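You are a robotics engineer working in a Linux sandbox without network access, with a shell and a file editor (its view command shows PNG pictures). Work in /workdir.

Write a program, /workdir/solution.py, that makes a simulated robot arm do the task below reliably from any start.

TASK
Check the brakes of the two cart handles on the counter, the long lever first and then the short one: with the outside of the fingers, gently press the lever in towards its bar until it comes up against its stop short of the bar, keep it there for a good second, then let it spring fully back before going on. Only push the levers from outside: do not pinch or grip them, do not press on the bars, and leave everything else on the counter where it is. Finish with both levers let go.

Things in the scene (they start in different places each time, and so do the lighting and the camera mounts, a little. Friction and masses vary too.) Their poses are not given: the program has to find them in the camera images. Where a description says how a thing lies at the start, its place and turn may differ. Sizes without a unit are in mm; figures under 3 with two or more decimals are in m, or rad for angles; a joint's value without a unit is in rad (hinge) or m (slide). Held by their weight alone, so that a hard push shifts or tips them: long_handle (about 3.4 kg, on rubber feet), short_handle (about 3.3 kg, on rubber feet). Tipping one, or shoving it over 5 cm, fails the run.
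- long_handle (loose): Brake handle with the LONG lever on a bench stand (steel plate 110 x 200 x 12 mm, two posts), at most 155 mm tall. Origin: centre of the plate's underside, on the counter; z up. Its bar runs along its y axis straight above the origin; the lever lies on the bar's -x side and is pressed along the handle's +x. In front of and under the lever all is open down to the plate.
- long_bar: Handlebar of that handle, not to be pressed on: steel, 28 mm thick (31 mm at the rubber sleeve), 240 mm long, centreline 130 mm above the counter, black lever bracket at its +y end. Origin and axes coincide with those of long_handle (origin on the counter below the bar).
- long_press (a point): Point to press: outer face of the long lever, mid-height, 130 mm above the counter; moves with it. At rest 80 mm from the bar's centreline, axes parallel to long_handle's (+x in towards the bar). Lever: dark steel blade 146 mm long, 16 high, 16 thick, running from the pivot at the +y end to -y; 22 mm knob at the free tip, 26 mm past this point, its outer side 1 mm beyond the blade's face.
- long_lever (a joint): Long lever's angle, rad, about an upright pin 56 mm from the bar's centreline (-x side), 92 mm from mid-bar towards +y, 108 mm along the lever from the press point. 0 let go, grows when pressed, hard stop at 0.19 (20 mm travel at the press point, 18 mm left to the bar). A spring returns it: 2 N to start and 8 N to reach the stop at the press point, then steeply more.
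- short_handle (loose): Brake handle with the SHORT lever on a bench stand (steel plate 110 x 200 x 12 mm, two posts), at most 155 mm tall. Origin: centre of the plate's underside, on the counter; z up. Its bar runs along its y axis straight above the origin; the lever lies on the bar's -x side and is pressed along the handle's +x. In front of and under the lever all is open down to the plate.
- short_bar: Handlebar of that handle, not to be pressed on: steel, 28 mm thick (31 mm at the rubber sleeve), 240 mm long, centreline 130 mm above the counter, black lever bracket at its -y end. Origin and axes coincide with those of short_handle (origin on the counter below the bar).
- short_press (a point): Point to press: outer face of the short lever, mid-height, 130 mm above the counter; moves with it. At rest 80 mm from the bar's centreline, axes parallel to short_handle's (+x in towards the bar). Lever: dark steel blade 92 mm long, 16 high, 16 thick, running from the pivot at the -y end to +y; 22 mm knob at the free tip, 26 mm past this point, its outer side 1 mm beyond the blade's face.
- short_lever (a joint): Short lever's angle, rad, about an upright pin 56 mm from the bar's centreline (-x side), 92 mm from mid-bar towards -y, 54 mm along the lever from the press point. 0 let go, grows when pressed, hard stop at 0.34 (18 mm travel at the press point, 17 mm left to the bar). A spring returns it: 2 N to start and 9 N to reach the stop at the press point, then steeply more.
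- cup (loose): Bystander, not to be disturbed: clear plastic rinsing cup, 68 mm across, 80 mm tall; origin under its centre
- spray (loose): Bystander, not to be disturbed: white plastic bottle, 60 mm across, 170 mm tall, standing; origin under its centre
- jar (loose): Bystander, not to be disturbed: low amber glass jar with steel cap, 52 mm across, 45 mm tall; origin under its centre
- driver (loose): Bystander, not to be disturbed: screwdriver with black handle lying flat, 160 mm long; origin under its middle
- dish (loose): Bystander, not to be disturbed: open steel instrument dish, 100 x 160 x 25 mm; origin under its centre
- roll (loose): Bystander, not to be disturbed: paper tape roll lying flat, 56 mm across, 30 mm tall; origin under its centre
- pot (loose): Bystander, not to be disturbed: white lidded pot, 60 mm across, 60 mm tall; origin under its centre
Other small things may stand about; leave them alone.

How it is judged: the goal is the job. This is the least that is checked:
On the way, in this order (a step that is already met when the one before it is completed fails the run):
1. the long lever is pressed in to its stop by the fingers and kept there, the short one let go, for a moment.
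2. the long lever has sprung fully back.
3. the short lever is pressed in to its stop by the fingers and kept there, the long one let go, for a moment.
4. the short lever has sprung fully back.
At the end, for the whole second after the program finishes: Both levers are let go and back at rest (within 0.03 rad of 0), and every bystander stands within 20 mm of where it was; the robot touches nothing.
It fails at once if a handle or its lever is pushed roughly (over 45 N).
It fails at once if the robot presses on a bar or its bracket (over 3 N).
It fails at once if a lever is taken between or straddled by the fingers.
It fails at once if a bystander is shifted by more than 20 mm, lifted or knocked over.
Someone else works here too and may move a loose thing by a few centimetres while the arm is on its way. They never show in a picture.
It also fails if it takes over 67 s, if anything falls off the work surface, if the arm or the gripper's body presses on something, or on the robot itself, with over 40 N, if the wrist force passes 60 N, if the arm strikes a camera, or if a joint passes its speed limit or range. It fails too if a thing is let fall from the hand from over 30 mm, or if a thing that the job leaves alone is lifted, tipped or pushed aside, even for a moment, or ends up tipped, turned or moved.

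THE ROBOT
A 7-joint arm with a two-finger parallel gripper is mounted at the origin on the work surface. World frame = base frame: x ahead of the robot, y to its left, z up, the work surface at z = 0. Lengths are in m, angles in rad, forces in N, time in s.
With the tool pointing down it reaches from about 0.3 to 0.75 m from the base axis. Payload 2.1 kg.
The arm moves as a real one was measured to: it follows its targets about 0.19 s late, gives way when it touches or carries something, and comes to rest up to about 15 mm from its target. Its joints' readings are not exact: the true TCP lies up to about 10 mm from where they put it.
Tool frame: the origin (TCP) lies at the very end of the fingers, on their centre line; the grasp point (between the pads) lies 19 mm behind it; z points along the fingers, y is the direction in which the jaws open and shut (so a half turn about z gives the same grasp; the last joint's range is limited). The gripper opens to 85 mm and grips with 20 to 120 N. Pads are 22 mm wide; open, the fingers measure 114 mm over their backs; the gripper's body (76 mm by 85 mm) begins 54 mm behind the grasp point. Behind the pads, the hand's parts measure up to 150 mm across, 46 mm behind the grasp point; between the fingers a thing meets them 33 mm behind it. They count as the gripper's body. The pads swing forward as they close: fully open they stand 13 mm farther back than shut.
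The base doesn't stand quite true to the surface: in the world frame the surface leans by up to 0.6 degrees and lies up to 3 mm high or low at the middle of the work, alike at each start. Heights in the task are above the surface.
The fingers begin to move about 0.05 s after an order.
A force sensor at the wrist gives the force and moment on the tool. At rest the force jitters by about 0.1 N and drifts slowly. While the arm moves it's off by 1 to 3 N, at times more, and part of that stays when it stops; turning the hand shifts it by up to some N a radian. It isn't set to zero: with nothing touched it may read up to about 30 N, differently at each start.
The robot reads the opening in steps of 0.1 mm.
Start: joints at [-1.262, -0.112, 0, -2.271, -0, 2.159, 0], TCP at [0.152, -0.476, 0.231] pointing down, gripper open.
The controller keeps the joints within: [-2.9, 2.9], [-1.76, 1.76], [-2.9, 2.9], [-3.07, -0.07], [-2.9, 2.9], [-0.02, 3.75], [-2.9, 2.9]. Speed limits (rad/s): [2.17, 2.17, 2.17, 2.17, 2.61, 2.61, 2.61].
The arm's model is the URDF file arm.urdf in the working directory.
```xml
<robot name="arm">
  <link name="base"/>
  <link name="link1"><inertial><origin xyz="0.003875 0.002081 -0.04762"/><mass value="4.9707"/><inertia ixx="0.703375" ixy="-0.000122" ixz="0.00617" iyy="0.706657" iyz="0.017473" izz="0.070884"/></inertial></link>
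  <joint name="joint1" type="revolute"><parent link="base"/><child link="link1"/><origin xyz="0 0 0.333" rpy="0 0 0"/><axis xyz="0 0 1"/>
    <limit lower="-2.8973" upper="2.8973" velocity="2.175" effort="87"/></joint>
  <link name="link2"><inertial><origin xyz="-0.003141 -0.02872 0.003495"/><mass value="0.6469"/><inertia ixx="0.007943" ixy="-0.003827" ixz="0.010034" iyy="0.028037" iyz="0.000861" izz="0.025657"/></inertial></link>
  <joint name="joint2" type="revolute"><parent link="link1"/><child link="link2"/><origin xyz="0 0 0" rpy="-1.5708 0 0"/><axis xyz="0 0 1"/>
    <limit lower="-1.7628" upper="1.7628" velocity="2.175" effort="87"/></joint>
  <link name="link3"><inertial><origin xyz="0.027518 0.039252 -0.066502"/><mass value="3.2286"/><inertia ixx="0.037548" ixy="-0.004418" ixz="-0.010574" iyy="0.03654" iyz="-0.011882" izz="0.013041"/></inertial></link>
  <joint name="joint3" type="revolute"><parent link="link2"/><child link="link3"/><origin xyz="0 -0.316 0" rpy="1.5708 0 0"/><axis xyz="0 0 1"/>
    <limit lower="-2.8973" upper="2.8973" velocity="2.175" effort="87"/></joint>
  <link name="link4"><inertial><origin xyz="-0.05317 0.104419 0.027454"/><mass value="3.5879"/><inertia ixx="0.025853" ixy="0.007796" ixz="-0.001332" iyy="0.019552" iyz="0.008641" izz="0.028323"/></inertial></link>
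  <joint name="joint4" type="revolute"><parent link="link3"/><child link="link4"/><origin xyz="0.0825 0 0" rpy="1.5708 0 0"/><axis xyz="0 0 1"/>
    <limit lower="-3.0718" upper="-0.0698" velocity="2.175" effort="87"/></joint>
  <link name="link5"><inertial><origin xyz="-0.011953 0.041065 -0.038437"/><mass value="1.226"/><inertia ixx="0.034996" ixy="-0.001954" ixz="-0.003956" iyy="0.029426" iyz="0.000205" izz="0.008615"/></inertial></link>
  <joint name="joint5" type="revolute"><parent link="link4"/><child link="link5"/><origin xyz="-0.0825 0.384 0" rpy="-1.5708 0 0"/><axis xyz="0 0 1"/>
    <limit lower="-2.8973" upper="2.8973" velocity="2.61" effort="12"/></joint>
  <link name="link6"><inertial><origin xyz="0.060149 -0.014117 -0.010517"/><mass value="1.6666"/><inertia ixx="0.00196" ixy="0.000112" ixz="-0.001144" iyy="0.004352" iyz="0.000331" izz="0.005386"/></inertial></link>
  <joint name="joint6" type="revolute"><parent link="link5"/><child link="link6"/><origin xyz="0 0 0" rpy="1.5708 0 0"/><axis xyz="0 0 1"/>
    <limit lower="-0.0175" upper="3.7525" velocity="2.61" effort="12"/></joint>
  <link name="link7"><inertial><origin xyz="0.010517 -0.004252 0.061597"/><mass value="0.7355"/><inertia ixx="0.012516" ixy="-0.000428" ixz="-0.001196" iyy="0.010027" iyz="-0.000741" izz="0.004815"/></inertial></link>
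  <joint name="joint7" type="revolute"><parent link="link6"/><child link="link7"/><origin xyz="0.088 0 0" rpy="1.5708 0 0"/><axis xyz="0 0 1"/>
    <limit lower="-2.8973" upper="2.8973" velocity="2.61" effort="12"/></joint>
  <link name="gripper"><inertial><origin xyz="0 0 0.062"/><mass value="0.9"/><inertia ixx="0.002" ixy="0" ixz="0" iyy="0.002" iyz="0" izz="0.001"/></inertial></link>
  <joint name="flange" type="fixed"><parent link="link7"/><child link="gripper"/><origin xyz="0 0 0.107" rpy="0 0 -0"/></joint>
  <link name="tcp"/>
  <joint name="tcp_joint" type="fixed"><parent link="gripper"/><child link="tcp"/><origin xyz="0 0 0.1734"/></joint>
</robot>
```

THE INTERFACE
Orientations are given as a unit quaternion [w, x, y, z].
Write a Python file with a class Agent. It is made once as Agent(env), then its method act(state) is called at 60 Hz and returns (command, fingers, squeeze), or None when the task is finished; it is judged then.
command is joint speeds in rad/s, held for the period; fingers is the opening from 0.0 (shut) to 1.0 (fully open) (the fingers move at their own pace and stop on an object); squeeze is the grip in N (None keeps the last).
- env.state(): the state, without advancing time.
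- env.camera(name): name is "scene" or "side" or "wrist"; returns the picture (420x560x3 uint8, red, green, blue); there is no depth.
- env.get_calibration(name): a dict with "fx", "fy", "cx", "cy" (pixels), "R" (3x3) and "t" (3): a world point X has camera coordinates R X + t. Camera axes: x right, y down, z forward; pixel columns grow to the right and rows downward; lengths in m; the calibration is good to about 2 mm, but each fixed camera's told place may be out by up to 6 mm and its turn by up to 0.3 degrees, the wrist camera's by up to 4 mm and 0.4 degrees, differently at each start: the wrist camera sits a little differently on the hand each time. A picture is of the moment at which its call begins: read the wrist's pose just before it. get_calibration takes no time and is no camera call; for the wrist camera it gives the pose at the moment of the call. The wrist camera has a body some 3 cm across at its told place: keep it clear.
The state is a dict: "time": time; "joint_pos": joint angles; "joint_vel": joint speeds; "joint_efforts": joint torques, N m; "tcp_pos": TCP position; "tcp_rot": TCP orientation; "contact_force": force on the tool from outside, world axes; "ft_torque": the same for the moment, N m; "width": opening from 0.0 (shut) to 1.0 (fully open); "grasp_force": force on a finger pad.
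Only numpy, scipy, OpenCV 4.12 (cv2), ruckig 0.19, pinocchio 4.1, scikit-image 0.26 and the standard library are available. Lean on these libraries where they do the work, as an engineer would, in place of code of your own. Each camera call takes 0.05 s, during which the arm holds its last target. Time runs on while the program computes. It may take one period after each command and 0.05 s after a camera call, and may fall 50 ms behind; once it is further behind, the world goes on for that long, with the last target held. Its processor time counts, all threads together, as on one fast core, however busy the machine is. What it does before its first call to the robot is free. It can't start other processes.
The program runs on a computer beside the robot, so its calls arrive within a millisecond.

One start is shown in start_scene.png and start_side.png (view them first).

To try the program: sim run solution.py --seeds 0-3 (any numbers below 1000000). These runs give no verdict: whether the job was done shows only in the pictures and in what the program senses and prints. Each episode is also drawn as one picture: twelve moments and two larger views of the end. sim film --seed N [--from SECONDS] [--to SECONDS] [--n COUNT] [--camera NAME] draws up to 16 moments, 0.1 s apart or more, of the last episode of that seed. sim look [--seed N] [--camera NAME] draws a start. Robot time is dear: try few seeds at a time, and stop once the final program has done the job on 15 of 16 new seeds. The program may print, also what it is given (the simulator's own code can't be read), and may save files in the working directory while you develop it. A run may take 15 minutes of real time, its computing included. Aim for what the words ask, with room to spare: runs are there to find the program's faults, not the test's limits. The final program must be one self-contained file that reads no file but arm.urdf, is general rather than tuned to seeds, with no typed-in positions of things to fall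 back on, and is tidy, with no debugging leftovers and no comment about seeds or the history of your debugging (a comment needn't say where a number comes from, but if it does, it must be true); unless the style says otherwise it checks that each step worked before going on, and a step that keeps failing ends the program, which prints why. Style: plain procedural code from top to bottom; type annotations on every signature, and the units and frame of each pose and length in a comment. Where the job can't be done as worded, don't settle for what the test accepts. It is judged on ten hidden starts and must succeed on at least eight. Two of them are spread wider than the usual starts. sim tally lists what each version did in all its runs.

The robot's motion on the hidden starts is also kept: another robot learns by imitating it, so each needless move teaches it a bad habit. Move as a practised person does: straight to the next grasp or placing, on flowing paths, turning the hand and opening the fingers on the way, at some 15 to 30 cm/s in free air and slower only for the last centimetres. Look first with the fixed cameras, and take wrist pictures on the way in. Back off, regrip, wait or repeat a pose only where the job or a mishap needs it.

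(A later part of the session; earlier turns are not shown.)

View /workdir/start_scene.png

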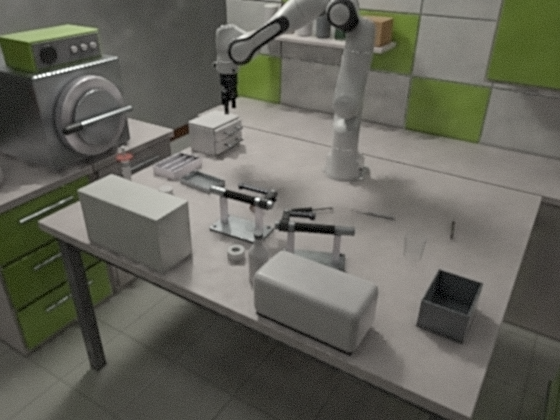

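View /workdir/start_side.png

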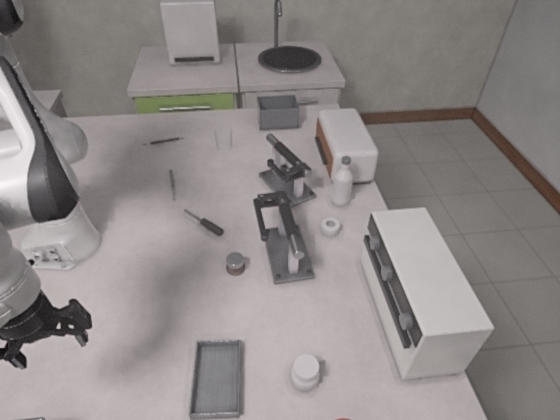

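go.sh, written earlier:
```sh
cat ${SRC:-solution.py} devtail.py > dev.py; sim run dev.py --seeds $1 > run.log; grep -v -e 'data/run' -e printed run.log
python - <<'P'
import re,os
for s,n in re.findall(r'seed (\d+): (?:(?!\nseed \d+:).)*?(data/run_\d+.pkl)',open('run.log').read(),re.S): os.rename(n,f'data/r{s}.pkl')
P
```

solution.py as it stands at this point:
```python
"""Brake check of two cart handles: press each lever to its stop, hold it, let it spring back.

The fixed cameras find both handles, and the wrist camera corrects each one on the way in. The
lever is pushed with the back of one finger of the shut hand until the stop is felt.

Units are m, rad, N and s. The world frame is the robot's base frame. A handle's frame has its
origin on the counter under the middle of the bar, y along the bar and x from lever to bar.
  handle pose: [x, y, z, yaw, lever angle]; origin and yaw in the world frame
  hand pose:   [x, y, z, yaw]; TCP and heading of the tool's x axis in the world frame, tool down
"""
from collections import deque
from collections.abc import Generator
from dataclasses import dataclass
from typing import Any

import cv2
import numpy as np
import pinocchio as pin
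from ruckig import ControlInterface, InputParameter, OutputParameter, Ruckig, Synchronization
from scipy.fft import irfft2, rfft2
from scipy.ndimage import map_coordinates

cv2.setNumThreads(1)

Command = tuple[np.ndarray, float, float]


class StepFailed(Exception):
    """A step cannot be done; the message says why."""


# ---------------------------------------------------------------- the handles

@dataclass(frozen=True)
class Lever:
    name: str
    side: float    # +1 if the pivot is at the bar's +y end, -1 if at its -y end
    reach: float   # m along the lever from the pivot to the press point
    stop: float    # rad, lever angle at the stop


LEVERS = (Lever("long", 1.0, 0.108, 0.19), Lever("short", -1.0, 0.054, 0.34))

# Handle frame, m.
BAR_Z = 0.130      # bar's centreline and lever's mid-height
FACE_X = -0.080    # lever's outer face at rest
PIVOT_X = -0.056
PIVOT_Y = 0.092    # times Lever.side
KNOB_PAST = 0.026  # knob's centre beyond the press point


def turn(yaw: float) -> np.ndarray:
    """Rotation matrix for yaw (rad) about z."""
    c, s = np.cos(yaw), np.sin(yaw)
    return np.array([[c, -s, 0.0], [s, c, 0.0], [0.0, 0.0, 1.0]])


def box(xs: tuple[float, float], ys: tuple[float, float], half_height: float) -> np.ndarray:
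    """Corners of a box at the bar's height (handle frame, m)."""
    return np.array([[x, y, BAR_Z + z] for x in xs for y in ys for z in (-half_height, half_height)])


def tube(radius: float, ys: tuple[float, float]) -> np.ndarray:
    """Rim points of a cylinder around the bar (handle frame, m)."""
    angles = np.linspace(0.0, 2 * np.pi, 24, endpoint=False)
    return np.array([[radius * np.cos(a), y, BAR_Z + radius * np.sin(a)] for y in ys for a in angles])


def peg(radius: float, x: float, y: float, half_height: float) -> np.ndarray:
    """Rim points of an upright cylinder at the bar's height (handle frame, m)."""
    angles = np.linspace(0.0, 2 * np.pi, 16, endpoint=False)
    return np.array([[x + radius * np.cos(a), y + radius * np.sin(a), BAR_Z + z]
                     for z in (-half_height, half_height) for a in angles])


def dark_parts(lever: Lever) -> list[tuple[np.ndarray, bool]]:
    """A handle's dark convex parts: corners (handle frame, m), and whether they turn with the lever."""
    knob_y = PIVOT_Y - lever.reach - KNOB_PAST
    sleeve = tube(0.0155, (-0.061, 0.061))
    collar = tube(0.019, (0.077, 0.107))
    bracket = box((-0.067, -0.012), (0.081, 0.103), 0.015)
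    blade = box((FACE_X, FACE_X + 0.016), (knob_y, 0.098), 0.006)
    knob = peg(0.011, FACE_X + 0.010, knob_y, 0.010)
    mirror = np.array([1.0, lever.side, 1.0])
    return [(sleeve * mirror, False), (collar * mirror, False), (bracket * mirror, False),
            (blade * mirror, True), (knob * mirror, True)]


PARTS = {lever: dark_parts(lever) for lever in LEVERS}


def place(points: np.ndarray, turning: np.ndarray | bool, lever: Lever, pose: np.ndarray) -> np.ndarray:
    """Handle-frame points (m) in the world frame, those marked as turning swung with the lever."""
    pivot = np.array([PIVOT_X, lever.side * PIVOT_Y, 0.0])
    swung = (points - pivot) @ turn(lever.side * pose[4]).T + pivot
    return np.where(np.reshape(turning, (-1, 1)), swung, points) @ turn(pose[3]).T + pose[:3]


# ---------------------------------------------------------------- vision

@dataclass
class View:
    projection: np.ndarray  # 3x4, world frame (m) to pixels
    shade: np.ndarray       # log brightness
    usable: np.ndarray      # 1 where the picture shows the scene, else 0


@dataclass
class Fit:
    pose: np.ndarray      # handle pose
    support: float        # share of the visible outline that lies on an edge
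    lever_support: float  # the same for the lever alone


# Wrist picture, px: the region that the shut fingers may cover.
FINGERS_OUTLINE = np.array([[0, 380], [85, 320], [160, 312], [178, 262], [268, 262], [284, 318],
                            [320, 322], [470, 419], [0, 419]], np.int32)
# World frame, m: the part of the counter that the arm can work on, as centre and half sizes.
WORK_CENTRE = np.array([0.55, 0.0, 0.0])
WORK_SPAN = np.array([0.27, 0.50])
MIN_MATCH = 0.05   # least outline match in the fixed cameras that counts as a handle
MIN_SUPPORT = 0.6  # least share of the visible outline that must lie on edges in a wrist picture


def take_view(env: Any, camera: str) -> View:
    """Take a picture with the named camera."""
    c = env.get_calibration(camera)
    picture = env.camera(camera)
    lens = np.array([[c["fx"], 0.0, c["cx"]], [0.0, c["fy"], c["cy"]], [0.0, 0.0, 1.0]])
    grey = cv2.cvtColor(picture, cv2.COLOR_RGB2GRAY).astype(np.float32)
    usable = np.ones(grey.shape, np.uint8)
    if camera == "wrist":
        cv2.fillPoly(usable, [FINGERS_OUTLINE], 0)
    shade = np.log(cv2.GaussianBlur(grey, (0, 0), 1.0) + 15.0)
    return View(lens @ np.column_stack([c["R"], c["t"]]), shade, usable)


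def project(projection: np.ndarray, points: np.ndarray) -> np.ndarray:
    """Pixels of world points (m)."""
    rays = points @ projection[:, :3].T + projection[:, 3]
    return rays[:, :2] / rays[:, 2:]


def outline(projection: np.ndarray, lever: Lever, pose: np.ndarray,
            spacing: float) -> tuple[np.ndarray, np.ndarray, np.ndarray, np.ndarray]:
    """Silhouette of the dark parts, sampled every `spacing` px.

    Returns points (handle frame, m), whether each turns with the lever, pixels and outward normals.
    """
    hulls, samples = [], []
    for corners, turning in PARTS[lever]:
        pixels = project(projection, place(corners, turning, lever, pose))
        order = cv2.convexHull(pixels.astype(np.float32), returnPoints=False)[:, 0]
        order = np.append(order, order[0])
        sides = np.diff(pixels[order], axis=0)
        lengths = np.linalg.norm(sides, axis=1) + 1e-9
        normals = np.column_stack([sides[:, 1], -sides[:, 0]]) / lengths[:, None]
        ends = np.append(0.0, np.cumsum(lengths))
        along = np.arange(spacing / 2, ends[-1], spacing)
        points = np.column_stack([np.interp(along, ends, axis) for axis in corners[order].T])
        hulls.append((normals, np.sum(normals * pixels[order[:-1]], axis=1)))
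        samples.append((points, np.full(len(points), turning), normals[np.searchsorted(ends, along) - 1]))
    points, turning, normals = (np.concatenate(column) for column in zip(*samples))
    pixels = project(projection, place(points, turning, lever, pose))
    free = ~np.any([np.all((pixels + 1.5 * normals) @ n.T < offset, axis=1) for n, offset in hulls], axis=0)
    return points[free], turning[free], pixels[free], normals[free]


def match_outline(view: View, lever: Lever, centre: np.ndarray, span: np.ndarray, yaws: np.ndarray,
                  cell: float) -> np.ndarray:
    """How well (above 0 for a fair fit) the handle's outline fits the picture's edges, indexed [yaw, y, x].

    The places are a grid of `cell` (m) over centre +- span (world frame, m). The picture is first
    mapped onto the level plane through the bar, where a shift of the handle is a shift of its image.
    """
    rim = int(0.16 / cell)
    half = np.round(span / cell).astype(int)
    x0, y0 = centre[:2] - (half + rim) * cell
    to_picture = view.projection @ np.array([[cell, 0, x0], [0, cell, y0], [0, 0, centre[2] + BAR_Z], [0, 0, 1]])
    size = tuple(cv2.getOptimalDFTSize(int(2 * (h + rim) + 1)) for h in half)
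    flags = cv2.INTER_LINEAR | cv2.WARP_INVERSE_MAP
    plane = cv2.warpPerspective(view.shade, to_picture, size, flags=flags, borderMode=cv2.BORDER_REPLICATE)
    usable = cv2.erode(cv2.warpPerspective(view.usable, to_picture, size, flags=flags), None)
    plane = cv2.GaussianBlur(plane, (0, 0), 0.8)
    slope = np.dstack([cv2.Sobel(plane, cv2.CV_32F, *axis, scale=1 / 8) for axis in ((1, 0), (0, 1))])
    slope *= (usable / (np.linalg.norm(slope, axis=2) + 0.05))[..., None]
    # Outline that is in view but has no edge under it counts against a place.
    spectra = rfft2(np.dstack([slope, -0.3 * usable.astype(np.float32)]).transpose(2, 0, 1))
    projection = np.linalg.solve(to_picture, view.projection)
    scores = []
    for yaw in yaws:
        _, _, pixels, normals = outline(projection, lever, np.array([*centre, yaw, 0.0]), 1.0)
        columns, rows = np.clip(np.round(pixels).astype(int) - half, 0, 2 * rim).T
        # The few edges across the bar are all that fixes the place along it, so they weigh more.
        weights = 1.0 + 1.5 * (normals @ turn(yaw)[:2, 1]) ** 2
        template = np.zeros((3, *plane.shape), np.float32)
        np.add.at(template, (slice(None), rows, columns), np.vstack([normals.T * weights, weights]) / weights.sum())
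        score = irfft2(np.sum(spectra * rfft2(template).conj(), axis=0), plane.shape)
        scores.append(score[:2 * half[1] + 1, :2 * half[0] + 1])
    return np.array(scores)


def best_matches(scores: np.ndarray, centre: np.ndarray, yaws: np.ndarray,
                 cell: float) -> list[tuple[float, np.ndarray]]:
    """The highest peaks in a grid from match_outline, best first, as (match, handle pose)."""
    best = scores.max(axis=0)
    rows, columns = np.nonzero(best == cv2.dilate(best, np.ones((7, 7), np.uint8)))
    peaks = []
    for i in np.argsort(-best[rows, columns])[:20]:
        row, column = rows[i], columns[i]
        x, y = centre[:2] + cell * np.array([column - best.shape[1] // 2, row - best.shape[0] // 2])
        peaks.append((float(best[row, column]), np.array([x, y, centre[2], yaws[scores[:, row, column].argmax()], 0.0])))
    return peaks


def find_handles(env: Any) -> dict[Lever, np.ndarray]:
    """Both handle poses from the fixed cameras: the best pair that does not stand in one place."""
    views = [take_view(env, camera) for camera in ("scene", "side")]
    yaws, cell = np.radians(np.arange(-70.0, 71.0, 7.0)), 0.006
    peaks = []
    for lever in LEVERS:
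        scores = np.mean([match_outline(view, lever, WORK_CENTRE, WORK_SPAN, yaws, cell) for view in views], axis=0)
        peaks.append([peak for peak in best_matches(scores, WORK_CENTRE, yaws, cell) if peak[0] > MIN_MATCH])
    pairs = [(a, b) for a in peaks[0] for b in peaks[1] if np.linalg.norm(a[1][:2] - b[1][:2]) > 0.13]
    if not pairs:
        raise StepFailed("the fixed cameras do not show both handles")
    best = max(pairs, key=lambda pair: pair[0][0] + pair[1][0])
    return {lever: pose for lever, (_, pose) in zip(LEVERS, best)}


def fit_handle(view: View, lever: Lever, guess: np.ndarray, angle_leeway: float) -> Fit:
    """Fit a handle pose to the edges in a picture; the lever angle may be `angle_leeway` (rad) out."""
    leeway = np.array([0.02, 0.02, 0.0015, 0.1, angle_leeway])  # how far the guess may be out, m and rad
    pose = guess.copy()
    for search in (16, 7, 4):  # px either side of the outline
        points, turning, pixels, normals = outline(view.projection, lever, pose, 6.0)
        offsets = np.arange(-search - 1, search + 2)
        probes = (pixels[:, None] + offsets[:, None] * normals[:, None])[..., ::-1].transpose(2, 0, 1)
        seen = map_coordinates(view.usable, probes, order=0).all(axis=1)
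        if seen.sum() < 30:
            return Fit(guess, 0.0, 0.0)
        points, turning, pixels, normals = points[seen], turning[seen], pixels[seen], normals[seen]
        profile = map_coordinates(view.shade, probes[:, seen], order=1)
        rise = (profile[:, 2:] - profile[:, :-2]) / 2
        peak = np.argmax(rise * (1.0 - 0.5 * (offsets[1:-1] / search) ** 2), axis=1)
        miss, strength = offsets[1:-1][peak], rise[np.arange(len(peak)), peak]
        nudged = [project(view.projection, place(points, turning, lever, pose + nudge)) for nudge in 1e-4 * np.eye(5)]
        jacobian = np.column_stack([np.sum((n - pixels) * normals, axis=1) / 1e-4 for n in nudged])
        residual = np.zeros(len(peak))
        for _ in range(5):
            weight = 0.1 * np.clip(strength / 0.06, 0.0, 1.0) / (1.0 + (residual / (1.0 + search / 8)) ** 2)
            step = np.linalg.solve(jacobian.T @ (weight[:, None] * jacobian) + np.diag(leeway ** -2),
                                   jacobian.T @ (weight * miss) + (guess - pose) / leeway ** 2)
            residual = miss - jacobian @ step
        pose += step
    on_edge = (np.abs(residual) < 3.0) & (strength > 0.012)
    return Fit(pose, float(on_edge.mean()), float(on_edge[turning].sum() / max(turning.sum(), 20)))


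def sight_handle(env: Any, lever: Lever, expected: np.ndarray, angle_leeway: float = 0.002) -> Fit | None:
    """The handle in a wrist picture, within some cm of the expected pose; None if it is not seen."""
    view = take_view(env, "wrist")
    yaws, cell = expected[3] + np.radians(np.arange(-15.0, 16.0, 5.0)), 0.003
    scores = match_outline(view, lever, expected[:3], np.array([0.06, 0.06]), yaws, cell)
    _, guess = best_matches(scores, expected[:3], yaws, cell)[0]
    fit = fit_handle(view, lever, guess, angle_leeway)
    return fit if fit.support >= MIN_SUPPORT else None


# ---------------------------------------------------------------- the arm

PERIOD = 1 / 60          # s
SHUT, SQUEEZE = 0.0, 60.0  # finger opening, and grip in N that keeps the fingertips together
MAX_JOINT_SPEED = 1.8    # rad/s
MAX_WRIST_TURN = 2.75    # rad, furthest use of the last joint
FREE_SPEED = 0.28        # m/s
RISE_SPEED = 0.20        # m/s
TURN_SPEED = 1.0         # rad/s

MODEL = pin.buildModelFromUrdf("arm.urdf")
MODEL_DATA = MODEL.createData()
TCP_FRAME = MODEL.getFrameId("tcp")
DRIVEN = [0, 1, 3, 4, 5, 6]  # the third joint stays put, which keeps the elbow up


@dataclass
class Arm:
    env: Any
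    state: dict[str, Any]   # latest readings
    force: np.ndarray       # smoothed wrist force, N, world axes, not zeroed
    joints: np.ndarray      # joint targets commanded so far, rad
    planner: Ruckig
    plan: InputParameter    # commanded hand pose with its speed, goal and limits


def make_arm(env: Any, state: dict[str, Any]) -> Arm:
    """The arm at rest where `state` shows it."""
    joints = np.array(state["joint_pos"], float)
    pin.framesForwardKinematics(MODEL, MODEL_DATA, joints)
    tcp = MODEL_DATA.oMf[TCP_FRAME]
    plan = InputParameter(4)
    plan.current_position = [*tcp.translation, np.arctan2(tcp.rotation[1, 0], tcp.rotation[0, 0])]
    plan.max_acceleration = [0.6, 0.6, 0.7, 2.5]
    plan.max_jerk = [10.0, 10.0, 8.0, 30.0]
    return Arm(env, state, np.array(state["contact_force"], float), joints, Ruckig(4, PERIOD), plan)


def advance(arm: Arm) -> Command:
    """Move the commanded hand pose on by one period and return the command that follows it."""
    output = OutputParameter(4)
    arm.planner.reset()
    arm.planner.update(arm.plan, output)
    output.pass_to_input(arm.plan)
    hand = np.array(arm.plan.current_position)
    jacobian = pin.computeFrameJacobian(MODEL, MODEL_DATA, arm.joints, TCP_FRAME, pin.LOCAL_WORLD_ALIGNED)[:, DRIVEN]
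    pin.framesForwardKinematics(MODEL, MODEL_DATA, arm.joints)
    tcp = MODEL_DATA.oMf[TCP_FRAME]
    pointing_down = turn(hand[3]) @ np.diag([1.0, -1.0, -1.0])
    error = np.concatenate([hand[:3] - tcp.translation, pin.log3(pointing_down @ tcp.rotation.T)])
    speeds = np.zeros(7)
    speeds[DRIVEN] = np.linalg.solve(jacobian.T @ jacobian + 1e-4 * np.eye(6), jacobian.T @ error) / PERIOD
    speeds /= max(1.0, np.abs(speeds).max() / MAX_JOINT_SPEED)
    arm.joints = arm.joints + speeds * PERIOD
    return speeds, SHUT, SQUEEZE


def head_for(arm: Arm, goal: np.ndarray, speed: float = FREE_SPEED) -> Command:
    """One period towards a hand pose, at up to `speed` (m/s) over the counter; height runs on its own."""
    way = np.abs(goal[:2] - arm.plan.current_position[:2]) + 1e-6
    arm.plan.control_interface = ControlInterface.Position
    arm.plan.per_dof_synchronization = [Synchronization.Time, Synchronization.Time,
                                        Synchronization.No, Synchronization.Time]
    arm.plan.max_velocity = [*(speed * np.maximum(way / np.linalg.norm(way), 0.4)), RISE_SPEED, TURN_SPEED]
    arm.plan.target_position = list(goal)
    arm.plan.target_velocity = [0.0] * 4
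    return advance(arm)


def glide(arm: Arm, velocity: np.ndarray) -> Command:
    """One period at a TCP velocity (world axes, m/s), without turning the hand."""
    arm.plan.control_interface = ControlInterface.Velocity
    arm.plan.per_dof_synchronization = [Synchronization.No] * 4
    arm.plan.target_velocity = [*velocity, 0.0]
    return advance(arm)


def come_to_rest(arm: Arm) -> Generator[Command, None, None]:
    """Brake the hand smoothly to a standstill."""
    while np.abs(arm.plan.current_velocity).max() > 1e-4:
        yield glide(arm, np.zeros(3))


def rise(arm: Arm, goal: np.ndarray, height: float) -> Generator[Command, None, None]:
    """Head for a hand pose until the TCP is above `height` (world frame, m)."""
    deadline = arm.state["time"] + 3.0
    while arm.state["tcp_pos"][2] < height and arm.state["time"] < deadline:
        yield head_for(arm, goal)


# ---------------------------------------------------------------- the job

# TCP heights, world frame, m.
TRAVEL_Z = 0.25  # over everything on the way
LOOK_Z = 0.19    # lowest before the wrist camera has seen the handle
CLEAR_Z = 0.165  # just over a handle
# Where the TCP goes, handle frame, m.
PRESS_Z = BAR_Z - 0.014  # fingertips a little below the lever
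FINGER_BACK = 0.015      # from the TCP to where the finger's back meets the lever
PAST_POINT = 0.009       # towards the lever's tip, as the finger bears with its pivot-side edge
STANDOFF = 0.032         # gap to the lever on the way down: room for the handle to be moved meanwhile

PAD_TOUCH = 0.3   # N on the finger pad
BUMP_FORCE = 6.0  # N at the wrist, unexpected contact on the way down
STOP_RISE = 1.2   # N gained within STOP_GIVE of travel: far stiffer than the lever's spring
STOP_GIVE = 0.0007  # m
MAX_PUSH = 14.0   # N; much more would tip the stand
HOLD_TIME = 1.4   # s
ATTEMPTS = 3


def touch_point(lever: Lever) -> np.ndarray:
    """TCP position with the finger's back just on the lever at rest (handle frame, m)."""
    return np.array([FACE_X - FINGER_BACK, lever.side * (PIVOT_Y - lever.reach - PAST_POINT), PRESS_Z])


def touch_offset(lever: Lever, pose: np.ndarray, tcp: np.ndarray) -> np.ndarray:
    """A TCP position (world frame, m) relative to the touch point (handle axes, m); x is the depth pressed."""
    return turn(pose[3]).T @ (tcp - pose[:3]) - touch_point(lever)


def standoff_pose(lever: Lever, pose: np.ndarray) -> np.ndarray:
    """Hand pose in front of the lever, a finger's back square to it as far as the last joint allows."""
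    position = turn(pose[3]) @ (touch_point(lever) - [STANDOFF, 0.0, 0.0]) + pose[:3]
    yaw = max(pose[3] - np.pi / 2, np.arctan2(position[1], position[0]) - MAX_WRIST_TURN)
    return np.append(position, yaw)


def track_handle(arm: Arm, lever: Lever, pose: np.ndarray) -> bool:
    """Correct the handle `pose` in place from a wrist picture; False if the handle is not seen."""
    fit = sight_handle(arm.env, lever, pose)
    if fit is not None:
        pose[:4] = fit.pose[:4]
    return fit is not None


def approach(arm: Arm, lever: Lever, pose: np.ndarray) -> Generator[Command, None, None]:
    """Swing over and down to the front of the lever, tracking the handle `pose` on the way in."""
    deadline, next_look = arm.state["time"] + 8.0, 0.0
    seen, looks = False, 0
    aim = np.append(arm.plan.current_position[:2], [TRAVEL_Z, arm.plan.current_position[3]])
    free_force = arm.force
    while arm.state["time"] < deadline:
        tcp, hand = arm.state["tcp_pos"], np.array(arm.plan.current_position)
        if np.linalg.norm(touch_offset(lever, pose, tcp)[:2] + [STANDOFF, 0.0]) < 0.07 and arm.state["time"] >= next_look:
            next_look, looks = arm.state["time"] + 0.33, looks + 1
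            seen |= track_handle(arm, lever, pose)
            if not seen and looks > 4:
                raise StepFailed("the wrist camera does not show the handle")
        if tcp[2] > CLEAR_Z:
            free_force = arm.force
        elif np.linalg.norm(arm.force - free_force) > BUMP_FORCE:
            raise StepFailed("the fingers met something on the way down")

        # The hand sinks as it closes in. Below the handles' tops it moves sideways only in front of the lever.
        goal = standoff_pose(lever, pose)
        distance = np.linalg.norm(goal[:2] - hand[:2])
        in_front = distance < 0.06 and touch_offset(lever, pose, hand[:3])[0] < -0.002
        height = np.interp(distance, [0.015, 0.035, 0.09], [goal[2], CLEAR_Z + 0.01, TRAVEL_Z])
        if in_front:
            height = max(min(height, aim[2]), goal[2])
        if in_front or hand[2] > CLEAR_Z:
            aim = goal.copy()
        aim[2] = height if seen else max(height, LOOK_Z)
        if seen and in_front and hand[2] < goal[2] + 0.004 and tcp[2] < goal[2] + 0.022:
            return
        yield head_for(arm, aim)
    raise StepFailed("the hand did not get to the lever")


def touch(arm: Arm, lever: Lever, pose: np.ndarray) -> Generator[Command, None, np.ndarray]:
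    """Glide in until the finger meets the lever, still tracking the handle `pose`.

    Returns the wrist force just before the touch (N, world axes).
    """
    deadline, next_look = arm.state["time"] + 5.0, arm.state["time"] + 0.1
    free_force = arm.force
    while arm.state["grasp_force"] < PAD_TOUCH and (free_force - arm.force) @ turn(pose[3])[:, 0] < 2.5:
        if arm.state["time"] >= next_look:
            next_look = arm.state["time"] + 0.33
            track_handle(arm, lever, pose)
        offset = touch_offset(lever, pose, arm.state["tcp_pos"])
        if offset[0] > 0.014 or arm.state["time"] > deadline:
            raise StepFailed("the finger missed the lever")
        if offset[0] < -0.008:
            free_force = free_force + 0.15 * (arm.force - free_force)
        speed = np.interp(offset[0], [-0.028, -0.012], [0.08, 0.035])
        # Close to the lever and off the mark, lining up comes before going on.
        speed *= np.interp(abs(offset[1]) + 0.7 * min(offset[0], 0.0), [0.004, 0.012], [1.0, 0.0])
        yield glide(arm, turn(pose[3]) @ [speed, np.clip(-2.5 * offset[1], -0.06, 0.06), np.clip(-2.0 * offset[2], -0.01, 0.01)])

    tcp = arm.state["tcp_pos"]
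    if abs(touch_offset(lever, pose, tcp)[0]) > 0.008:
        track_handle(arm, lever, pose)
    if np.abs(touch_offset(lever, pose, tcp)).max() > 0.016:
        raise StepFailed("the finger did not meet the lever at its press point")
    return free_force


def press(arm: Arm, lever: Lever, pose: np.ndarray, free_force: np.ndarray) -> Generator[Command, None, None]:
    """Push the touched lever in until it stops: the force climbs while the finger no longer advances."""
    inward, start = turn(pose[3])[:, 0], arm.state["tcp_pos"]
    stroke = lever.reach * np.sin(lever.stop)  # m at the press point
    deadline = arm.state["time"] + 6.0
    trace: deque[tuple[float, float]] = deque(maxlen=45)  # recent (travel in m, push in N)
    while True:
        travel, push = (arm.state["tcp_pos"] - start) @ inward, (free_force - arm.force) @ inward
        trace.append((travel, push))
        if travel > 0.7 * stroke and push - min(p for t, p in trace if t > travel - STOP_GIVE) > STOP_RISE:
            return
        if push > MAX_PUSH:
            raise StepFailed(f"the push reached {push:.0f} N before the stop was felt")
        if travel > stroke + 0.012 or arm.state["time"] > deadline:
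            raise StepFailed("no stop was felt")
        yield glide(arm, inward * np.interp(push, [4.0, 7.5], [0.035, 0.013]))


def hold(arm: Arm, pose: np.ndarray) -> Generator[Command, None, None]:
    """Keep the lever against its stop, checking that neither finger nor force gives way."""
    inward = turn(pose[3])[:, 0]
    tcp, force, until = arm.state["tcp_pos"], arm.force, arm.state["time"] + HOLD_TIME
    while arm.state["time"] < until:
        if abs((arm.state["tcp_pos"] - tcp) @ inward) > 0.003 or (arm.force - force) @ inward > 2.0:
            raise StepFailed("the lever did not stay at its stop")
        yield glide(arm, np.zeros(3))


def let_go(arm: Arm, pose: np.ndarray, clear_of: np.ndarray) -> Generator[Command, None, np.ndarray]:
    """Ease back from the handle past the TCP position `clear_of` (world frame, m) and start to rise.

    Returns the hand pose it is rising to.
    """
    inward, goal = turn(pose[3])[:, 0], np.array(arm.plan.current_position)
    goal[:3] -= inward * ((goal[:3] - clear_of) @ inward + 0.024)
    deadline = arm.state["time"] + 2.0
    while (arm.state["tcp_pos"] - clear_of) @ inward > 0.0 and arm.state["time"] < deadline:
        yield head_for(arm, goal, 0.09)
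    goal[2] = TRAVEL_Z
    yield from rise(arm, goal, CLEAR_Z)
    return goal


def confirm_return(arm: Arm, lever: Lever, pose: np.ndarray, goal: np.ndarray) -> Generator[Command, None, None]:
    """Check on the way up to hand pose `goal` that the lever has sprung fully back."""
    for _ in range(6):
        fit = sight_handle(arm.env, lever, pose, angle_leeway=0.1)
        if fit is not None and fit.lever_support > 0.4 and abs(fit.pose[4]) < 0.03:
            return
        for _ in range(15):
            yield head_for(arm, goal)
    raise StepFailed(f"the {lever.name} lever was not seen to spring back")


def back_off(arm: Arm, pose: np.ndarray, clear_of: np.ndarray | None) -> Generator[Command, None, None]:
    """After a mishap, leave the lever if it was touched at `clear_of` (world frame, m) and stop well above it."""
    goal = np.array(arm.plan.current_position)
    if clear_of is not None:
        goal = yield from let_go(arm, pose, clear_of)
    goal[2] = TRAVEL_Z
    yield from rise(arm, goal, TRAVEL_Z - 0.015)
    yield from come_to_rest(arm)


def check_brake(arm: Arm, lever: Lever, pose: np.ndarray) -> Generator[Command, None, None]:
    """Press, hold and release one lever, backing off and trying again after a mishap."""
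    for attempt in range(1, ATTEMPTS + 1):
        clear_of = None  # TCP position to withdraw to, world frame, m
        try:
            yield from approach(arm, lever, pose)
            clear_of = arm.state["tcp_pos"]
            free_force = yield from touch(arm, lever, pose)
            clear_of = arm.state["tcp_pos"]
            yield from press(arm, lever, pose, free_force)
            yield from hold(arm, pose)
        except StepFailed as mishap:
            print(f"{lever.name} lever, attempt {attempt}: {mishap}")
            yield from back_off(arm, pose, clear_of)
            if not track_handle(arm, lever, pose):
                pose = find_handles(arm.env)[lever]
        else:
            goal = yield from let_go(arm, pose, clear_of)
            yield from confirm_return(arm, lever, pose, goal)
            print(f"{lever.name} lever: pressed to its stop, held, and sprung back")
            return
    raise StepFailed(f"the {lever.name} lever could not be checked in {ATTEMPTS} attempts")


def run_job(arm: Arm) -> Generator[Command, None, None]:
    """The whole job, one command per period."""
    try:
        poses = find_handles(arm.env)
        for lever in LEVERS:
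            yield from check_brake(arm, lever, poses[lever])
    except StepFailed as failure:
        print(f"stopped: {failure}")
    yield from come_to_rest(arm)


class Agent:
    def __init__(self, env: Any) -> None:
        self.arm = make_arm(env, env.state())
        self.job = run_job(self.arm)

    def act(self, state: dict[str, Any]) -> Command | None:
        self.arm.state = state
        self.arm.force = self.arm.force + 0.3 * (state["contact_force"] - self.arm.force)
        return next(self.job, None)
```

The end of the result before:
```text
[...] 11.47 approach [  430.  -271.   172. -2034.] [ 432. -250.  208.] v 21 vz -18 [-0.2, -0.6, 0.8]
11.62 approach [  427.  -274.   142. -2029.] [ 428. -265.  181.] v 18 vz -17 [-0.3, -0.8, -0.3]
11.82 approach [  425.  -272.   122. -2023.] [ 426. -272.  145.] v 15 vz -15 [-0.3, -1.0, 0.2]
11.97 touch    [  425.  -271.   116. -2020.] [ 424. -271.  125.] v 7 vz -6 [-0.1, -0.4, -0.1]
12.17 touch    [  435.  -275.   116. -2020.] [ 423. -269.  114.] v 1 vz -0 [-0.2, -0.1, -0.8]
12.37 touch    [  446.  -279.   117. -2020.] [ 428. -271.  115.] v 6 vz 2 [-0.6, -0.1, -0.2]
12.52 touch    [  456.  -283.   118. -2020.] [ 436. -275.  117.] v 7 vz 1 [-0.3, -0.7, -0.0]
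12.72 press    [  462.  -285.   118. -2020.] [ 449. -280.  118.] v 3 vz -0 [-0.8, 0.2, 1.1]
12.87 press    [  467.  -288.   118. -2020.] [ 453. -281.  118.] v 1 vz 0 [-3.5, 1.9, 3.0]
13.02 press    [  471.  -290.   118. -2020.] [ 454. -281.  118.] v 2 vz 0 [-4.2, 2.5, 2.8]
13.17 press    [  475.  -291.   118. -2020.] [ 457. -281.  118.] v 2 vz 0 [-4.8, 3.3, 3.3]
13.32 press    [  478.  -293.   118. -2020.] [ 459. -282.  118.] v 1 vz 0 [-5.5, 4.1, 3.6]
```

```bash
cd /workdir; python - <<'E'
s=open('solution.py').read()
def R(a,b):
    global s
    assert s.count(a)==1,a
    s=s.replace(a,b)
R('''STANDOFF = 0.032         # gap to the lever on the way down: room for the handle to be moved meanwhile

PAD_TOUCH = 0.3   # N on the finger pad
BUMP_FORCE = 6.0  # N at the wrist, unexpected contact on the way down
STOP_RISE = 1.2   # N gained within STOP_GIVE of travel: far stiffer than the lever's spring
STOP_GIVE = 0.0007  # m
MAX_PUSH = 14.0   # N; much more would tip the stand
HOLD_TIME = 1.4   # s
''','''# Gaps from finger to lever on the way down, m; a wide one leaves room for the handle to be moved meanwhile.
GAPS = (0.032, 0.026, 0.020, 0.014)
ELBOW_ROOM = 0.045  # m from the TCP to the other handle

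PAD_TOUCH = 0.3     # N on the finger pad
WRIST_TOUCH = 2.5   # N at the wrist
BUMP_FORCE = 6.0    # N at the wrist: unexpected contact on the way down
STOP_RISE = 1.2     # N gained within STOP_GIVE of travel: far stiffer than the lever's spring
STOP_GIVE = 0.0007  # m
MAX_PUSH = 14.0     # N; much more would tip the stand
HOLD_TIME = 1.4     # s
LOOK_PERIOD = 0.33  # s between wrist pictures
''')
R('''def standoff_pose(lever: Lever, pose: np.ndarray) -> np.ndarray:
    """Hand pose in front of the lever, a finger's back square to it as far as the last joint allows."""''','''def standoff_pose(lever: Lever, pose: np.ndarray, gap: float) -> np.ndarray:
    """Hand pose `gap` (m) before the lever, a finger's back square to it as far as the last joint allows."""''')
R("[STANDOFF, 0.0, 0.0]","[gap, 0.0, 0.0]")
R('''def track_handle(''','''def choose_gap(lever: Lever, poses: dict[Lever, np.ndarray]) -> float:
    """The widest of GAPS (m) that keeps the fingers clear of the other handle."""
    other = next(pose for owner, pose in poses.items() if owner != lever)
    for gap in GAPS:
        x, y, _ = turn(other[3]).T @ (standoff_pose(lever, poses[lever], gap)[:3] - other[:3])
        if np.hypot(max(FACE_X - x, x - COLLAR_RADIUS, 0.0), max(abs(y) - BAR_HALF, 0.0)) > ELBOW_ROOM:
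            break
    return gap


def track_handle(''')
R("KNOB_PAST = 0.026  # knob's centre beyond the press point\n","KNOB_PAST = 0.026  # knob's centre beyond the press point\nBAR_HALF = 0.120   # half the bar's length\nCOLLAR_RADIUS = 0.019\n")
R("tube(0.019,","tube(COLLAR_RADIUS,")
R("def approach(arm: Arm, lever: Lever, pose: np.ndarray) ->","def approach(arm: Arm, lever: Lever, pose: np.ndarray, gap: float) ->")
R('"""Swing over and down to the front of the lever,','"""Swing over and down to `gap` (m) before the lever,')
R('''        if np.linalg.norm(touch_offset(lever, pose, tcp)[:2] + [STANDOFF, 0.0]) < 0.07 and arm.state["time"] >= next_look:
            next_look, looks = arm.state["time"] + 0.33, looks + 1''','''        in_view = np.linalg.norm(touch_offset(lever, pose, tcp)[:2] + [gap, 0.0]) < 0.07
        if in_view and arm.state["time"] >= next_look:
            next_look, looks = arm.state["time"] + LOOK_PERIOD, looks + 1''')
R("goal = standoff_pose(lever, pose)\n","goal = standoff_pose(lever, pose, gap)\n")
R("hand[2] < goal[2] + 0.004 and tcp[2] < goal[2] + 0.022:","hand[2] < goal[2] + 0.015:")
a=s.index('    deadline, next_look = arm.state["time"] + 5.0'); b=s.index('    stroke = lever.reach')
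s=s[:a]+'''    deadline, next_look = arm.state["time"] + 5.0, arm.state["time"] + LOOK_PERIOD / 2
    free_force = arm.force
    while arm.state["grasp_force"] < PAD_TOUCH and (free_force - arm.force) @ turn(pose[3])[:, 0] < WRIST_TOUCH:
        if arm.state["time"] >= next_look:
            next_look = arm.state["time"] + LOOK_PERIOD
            track_handle(arm, lever, pose)
        depth, aside, _ = touch_offset(lever, pose, arm.state["tcp_pos"])
        if depth > 0.014 or arm.state["time"] > deadline:
            raise StepFailed("the finger missed the lever")
        if depth < -0.008:
            free_force = free_force + 0.15 * (arm.force - free_force)
        speed = np.interp(depth, [-0.024, -0.010], [0.07, 0.035])
        # Close to the lever and off the mark, lining up comes before going on.
        speed *= np.interp(abs(aside) + 0.7 * min(depth, 0.0), [0.004, 0.012], [1.0, 0.0])
        above = arm.plan.current_position[2] - pose[2] - PRESS_Z
        yield glide(arm, turn(pose[3]) @ [speed, np.clip(-2.2 * aside, -0.06, 0.06), -6.0 * above])
    return free_force


def press(arm: Arm, lever: Lever, pose: np.ndarray, free_force: np.ndarray) -> Generator[Command, None, None]:
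    """Push the touched lever in until it stops: the force climbs while the finger no longer advances."""
    start = arm.state["tcp_pos"]
    if abs(touch_offset(lever, pose, start)[0]) > 0.008:  # met early or late: the handle may have been moved
        track_handle(arm, lever, pose)
    if np.abs(touch_offset(lever, pose, start)).max() > 0.016:
        raise StepFailed("the finger did not meet the lever at its press point")
    inward = turn(pose[3])[:, 0]
'''+s[b:]
R('''def check_brake(arm: Arm, lever: Lever, pose: np.ndarray) -> Generator[Command, None, None]:
    """Press, hold and release one lever, backing off and trying again after a mishap."""
''','''def check_brake(arm: Arm, lever: Lever, poses: dict[Lever, np.ndarray]) -> Generator[Command, None, None]:
    """Press, hold and release one lever, backing off and trying again after a mishap."""
    pose = poses[lever]
''')
R('''        clear_of = None  # TCP position to withdraw to, world frame, m
        try:
            yield from approach(arm, lever, pose)
            clear_of = arm.state["tcp_pos"]
''','''        touched_at = None  # TCP position, world frame, m
        try:
            yield from approach(arm, lever, pose, choose_gap(lever, poses))
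''')
R("pose = find_handles(arm.env)[lever]","pose[:] = find_handles(arm.env)[lever]")
R("check_brake(arm, lever, poses[lever])","check_brake(arm, lever, poses)")
s=s.replace("clear_of","touched_at")
open('solution.py','w').write(s)
E
bash go.sh 100-107; python ana.py 100 101 102 103 104 105 106 107
```

```text
seed 100: ran (19.44 s, 0.14 s of it while the program computed)
  peaks (forces smoothed over 0.04 s; joint_speed as a share of its limit): {'wrist_N': 12.49, 'joint_speed': 0.45}
    long lever: pressed to its stop, held, and sprung back
    short lever: pressed to its stop, held, and sprung back
seed 101: ran (17.12 s, 0.1 s of it while the program computed)
  peaks (forces smoothed over 0.04 s; joint_speed as a share of its limit): {'wrist_N': 11.63, 'joint_speed': 0.27}
    long lever: pressed to its stop, held, and sprung back
    short lever: pressed to its stop, held, and sprung back
seed 102: ran (19.23 s, 0.08 s of it while the program computed)
  peaks (forces smoothed over 0.04 s; joint_speed as a share of its limit): {'wrist_N': 11.76, 'joint_speed': 0.4}; upsets: ['long_handle was moved 26 mm at 3.8 s']
    long lever: pressed to its stop, held, and sprung back
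    short lever: pressed to its stop, held, and sprung back
seed 103: ran (17.48 s, 0.08 s of it while the program computed)
  peaks (forces smoothed over 0.04 s; joint_speed as a share of its limit): {'wrist_N': 11.72, 'joint_speed': 0.26}; upsets: ['long_handle was moved 18 mm at 1.8 s']
    long lever: pressed to its stop, held, and sprung back
    short lever: pressed to its stop, held, and sprung back
seed 104: ran (19.16 s, 0.07 s of it while the program computed)
  peaks (forces smoothed over 0.04 s; joint_speed as a share of its limit): {'wrist_N': 12.42, 'joint_speed': 0.4}
    long lever: pressed to its stop, held, and sprung back
    short lever: pressed to its stop, held, and sprung back
seed 105: ran (18.47 s, 0.14 s of it while the program computed)
  peaks (forces smoothed over 0.04 s; joint_speed as a share of its limit): {'wrist_N': 12.12, 'joint_speed': 0.4}; upsets: ['long_handle was moved 29 mm at 3.6 s']
    long lever: pressed to its stop, held, and sprung back
    short lever: pressed to its stop, held, and sprung back
seed 106: ran (17.45 s, 0.12 s of it while the program computed)
  peaks (forces smoothed over 0.04 s; joint_speed as a share of its limit): {'wrist_N': 11.11, 'joint_speed': 0.29}
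    long lever: pressed to its stop, held, and sprung back
    short lever: pressed to its stop, held, and sprung back
seed 107: ran (18.83 s, 0.08 s of it while the program computed)
  peaks (forces smoothed over 0.04 s; joint_speed as a share of its limit): {'wrist_N': 13.08, 'joint_speed': 0.38}
    long lever: pressed to its stop, held, and sprung back
    short lever: pressed to its stop, held, and sprung back
seed 100 drawn, picture: /workdir/pics/film_40_100.png
seed 101 drawn, picture: /workdir/pics/film_40_101.png
seed 102 drawn, picture: /workdir/pics/film_40_102.png
seed 103 drawn, picture: /workdir/pics/film_40_103.png
seed 104 drawn, picture: /workdir/pics/film_40_104.png
seed 105 drawn, picture: /workdir/pics/film_40_105.png
seed 106 drawn, picture: /workdir/pics/film_40_106.png
seed 107 drawn, picture: /workdir/pics/film_40_107.png
8 run
seed 100 {'long': [538.0, 258.0, -489.0], 'short': [664.0, -180.0, 367.0]}
    3.38 long  approach tcp [-53.1 -76.7 130.3] shift [12.1 10.2  2.4] dyaw 0.023 ang -0.002 sup 0.95 0.90
    7.64 long  hold     tcp [22.4  0.2 -1.4] shift [ 0.6 -0.2 -1.4] dyaw -0.001 ang 0.185 sup 1.00 1.00
    9.12 long  confirm_ tcp [-19.6   5.1  43.4] shift [1.5 1.6 0.2] dyaw -0.003 ang -0.011 sup 0.91 0.97
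   11.41 short approach tcp [-33.9  91.2 131. ] shift [  0.2 -16.5   0.5] dyaw 0.045 ang -0.000 sup 0.96 0.90
   16.18 short hold     tcp [18.2  1.6  0.4] shift [ 0.3 -0.6 -0.8] dyaw 0.001 ang 0.335 sup 0.98 0.92
   17.69 short confirm_ tcp [-15.9  -6.2  50.2] shift [-0.8 -2.   0.3] dyaw -0.005 ang -0.006 sup 0.96 0.96
   long: touch at [ 0.4  3.1 -2.9] end [22.9  0.  -2.7] travel 22.5 F [-9.5 -1.6  2.9] pad*2 9.6 press 1.3s
   short: touch at [ 0.2 -4.6 -1. ] end [18.5  1.  -0.4] travel 18.2 F [-11.9   2.7   3.6] pad*2 12.1 press 1.8s
seed 101 {'long': [634.0, -258.0, 122.0], 'short': [550.0, 84.0, -122.0]}
    6.18 long  hold     tcp [21.5 -2.2  1.6] shift [ 1.2 -0.2 -2. ] dyaw -0.004 ang 0.180 sup 1.00 0.99
    7.73 long  confirm_ tcp [-18.4  -4.   48.5] shift [ 0.7 -1.1 -2.3] dyaw -0.002 ang -0.012 sup 0.98 0.99
   13.90 short hold     tcp [19.7  6.2  0.6] shift [ 0.9 -0.8 -0.9] dyaw 0.004 ang 0.334 sup 0.96 0.77
   15.43 short confirm_ tcp [-19.8   0.9  48.9] shift [ 1.6 -0.9 -1.3] dyaw 0.001 ang -0.012 sup 0.98 1.00
   long: touch at [-0.2  0.9  0.1] end [22.5 -2.1 -0.4] travel 22.8 F [-9.5  0.2  3.1] pad*2 9.6 press 1.3s
   short: touch at [ 0.4  1.1 -0.4] end [20.7  5.2 -0.3] travel 20.2 F [-10.5   1.4   5.7] pad*2 10.3 press 1.6s
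seed 102 {'long': [586.0, 294.0, -244.0], 'short': [544.0, -270.0, 0.0]}
    3.45 long  approach tcp [-75.6 -65.4 131.5] shift [13.5 10.1  0.3] dyaw 0.042 ang -0.001 sup 0.99 0.98
    4.18 long  touch    tcp [-17.8 -14.6  17.3] shift [-28.3   4.9   1. ] dyaw -0.002 ang -0.002 sup 0.75 0.60
    7.38 long  hold     tcp [21.9 -3.9 -0.9] shift [ 1.4 -2.5 -2.1] dyaw -0.002 ang 0.181 sup 0.99 1.00
    8.92 long  confirm_ tcp [-19.3   5.1  49.2] shift [ 2.  -1.1 -0.8] dyaw -0.004 ang -0.008 sup 0.90 0.89
   15.98 short hold     tcp [20.   2.7  0.9] shift [ 0.9 -0.3 -1.1] dyaw 0.002 ang 0.332 sup 0.98 0.94
   17.53 short confirm_ tcp [-16.7  -3.5  53.8] shift [ 0.2 -1.3 -1.1] dyaw -0.000 ang -0.008 sup 0.97 0.95
   long: touch at [ 1.1 -4.5 -3. ] end [23.2 -6.3 -3. ] travel 22.1 F [-9.8 -3.9  3.6] pad*2 10.3 press 1.4s
   short: touch at [ 1.4 -2.5 -0.4] end [21.   2.3 -0.2] travel 19.6 F [-10.5   2.6   4.1] pad*2 11.1 press 1.6s
seed 103 {'long': [550.0, -312.0, 367.0], 'short': [634.0, 210.0, 122.0]}
    2.28 long  touch    tcp [-29.4  12.8  18.7] shift [ -5.6 -14.2   1.2] dyaw 0.005 ang -0.001 sup 0.98 0.98
    5.83 long  hold     tcp [19.1  3.   0.1] shift [ 1.  -1.6 -1.3] dyaw -0.003 ang 0.182 sup 0.97 1.00
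    7.33 long  confirm_ tcp [-20.1  -4.2  51.9] shift [-0.4 -3.  -1.8] dyaw -0.003 ang -0.008 sup 1.00 1.00
    9.65 short approach tcp [-71.3 -39.6 129.3] shift [  8.8 -15.2   1.3] dyaw 0.037 ang -0.000 sup 0.94 0.95
   14.22 short hold     tcp [17.6  5.4  1.3] shift [ 1.  -0.8 -1.4] dyaw 0.003 ang 0.333 sup 0.97 0.86
   15.77 short confirm_ tcp [-21.   -0.   46.4] shift [ 1.4 -1.1 -1. ] dyaw -0.002 ang -0.012 sup 0.99 0.98
   long: touch at [-1.6  8.8  0.7] end [20.   1.6 -1.2] travel 21.7 F [-10.    1.3   2.1] pad*2 9.4 press 1.5s
   short: touch at [-1.3  0.5 -0.3] end [18.7  4.4 -0.1] travel 20.0 F [-10.7   2.    4. ] pad*2 11.0 press 1.6s
seed 104 {'long': [604.0, 240.0, -367.0], 'short': [688.0, -198.0, -122.0]}
    3.34 long  approach tcp [-69.1 -58.1 129.6] shift [15.5 -4.9  1.8] dyaw -0.001 ang -0.001 sup 0.80 0.65
    7.69 long  hold     tcp [22.7  2.4  0.8] shift [ 1.5 -0.5 -1.9] dyaw -0.000 ang 0.189 sup 1.00 1.00
    9.21 long  confirm_ tcp [-18.8   5.8  46.9] shift [ 2.4  1.1 -1.5] dyaw 0.002 ang -0.008 sup 0.94 0.97
   11.18 short approach tcp [-66.3  79.4 129.8] shift [  6.8 -13.7   1.4] dyaw 0.034 ang -0.000 sup 0.93 0.91
   15.88 short hold     tcp [19.1  2.5  1.1] shift [ 1.3 -1.7 -1.4] dyaw -0.002 ang 0.334 sup 0.98 0.91
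   17.44 short confirm_ tcp [-16.1  -0.1  47.5] shift [ 1.  -2.2 -1.1] dyaw -0.005 ang -0.009 sup 0.99 1.00
   long: touch at [ 2.   5.5 -1.2] end [24.3  1.9 -1.1] travel 22.2 F [-9.5 -1.   2.9] pad*2 9.6 press 1.4s
   short: touch at [ 2.1 -3.5 -1. ] end [20.4  0.9 -0.3] travel 18.3 F [-11.6   1.5   4.1] pad*2 11.8 press 1.7s
seed 105 {'long': [532.0, 168.0, 0.0], 'short': [682.0, -144.0, 0.0]}
    2.89 long  approach tcp [-91.6 -52.7 130.6] shift [16.9  2.8  1.3] dyaw 0.019 ang -0.001 sup 0.92 0.87
    3.64 long  touch    tcp [ 14.5 -45.5  19.2] shift [-59.9  40.9   1.8] dyaw -0.004 ang -0.000 sup 0.58 0.32
    3.98 long  touch    tcp [-54.7 -17.8   1.8] shift [22.4 16.8 -4.5] dyaw 0.001 ang -0.000 sup 0.98 0.98
    4.31 long  touch    tcp [-34.   19.9   3.2] shift [  0.6 -29.4   0.6] dyaw 0.029 ang -0.001 sup 0.65 0.57
    4.64 long  touch    tcp [-10.7  -8.8  -4.5] shift [-2.7 30.9  4.2] dyaw -0.030 ang -0.003 sup 0.72 0.54
    7.56 long  hold     tcp [ 20.2 -17.5  -4.5] shift [ 0.3 -0.9 -1.3] dyaw -0.000 ang 0.182 sup 1.00 0.99
    9.16 long  confirm_ tcp [-25.2 -19.8  47.6] shift [ 1.6 -1.3 -1.4] dyaw 0.001 ang -0.016 sup 0.95 0.92
   10.62 short approach tcp [-76.4  71.1 131.4] shift [12.  -3.7 -0.5] dyaw 0.043 ang 0.000 sup 0.85 0.63
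   11.43 short touch    tcp [-43.4   4.1  16.8] shift [-0.7  3.3  0.8] dyaw 0.008 ang -0.001 sup 0.65 0.42
   15.21 short hold     tcp [15.2  1.3  0.3] shift [ 0.7 -1.  -1.2] dyaw -0.003 ang 0.336 sup 0.95 0.78
   16.77 short confirm_ tcp [-21.   -0.6  49.6] shift [ 0.7 -1.8 -0.8] dyaw -0.004 ang -0.009 sup 0.99 0.98
   long: touch at [ -5.  -10.5  -5.5] end [ 20.5 -18.4  -5.8] travel 25.5 F [-9.3 -0.1  2.3] pad*2 9.3 press 1.4s
   short: touch at [-3.  -3.7 -1.6] end [15.7  0.6 -0.9] travel 18.7 F [-11.7   1.8   4.3] pad*2 11.4 press 1.6s
seed 106 {'long': [694.0, -150.0, 0.0], 'short': [616.0, 156.0, -367.0]}
    3.30 long  touch    tcp [-30.9   3.3  -3. ] shift [ 2.3 -4.5 -3.5] dyaw 0.013 ang -0.000 sup 0.67 0.60
    6.57 long  hold     tcp [21.2 -3.3  0.8] shift [ 0.9 -0.3 -1.2] dyaw -0.003 ang 0.183 sup 1.00 1.00
    8.13 long  confirm_ tcp [-18.   -1.7  46.5] shift [ 0.4 -0.6 -0.6] dyaw -0.004 ang -0.006 sup 0.98 0.98
   14.15 short hold     tcp [20.3  4.9 -0.4] shift [ 1.  -0.7 -0.4] dyaw 0.001 ang 0.339 sup 0.97 0.85
   15.70 short confirm_ tcp [-20.2   3.1  46.1] shift [ 1.9 -0.5 -1.5] dyaw -0.002 ang -0.013 sup 0.99 1.00
   long: touch at [-0.1 -0.5 -0.3] end [22.  -3.4 -0.5] travel 22.2 F [-10.2  -0.5   3.5] pad*2 10.0 press 1.4s
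   short: touch at [ 0.   0.2 -1. ] end [21.3  4.1 -0.8] travel 21.2 F [-10.3   1.7   3.4] pad*2 10.4 press 1.5s
seed 107 {'long': [556.0, 234.0, 244.0], 'short': [598.0, -246.0, 489.0]}
    3.00 long  approach tcp [-98.7 -40.  132.1] shift [12.  -1.6  0.5] dyaw -0.002 ang -0.001 sup 0.92 0.88
    7.25 long  hold     tcp [20.  -1.   0.4] shift [ 1.  -0.7 -1.5] dyaw -0.003 ang 0.177 sup 1.00 1.00
    8.80 long  confirm_ tcp [-20.1  -2.4  48. ] shift [ 0.9  0.3 -0.3] dyaw -0.006 ang -0.008 sup 0.88 0.88
   15.62 short hold     tcp [18.7  4.7  0.3] shift [ 1.  -0.4 -0.6] dyaw 0.001 ang 0.335 sup 0.99 0.97
   17.13 short confirm_ tcp [-17.1  -7.6  54.8] shift [-0.8 -1.1 -1.3] dyaw -0.003 ang -0.005 sup 0.96 0.96
   long: touch at [-0.9  1.6 -1.1] end [20.9 -1.4 -1.1] travel 21.8 F [-9.6 -1.6  4.4] pad*2 10.3 press 1.3s
   short: touch at [-0.2 -0.7 -0.5] end [19.7  4.2 -0.3] travel 19.9 F [-10.9   3.3   3.4] pad*2 11.5 press 1.7s
```

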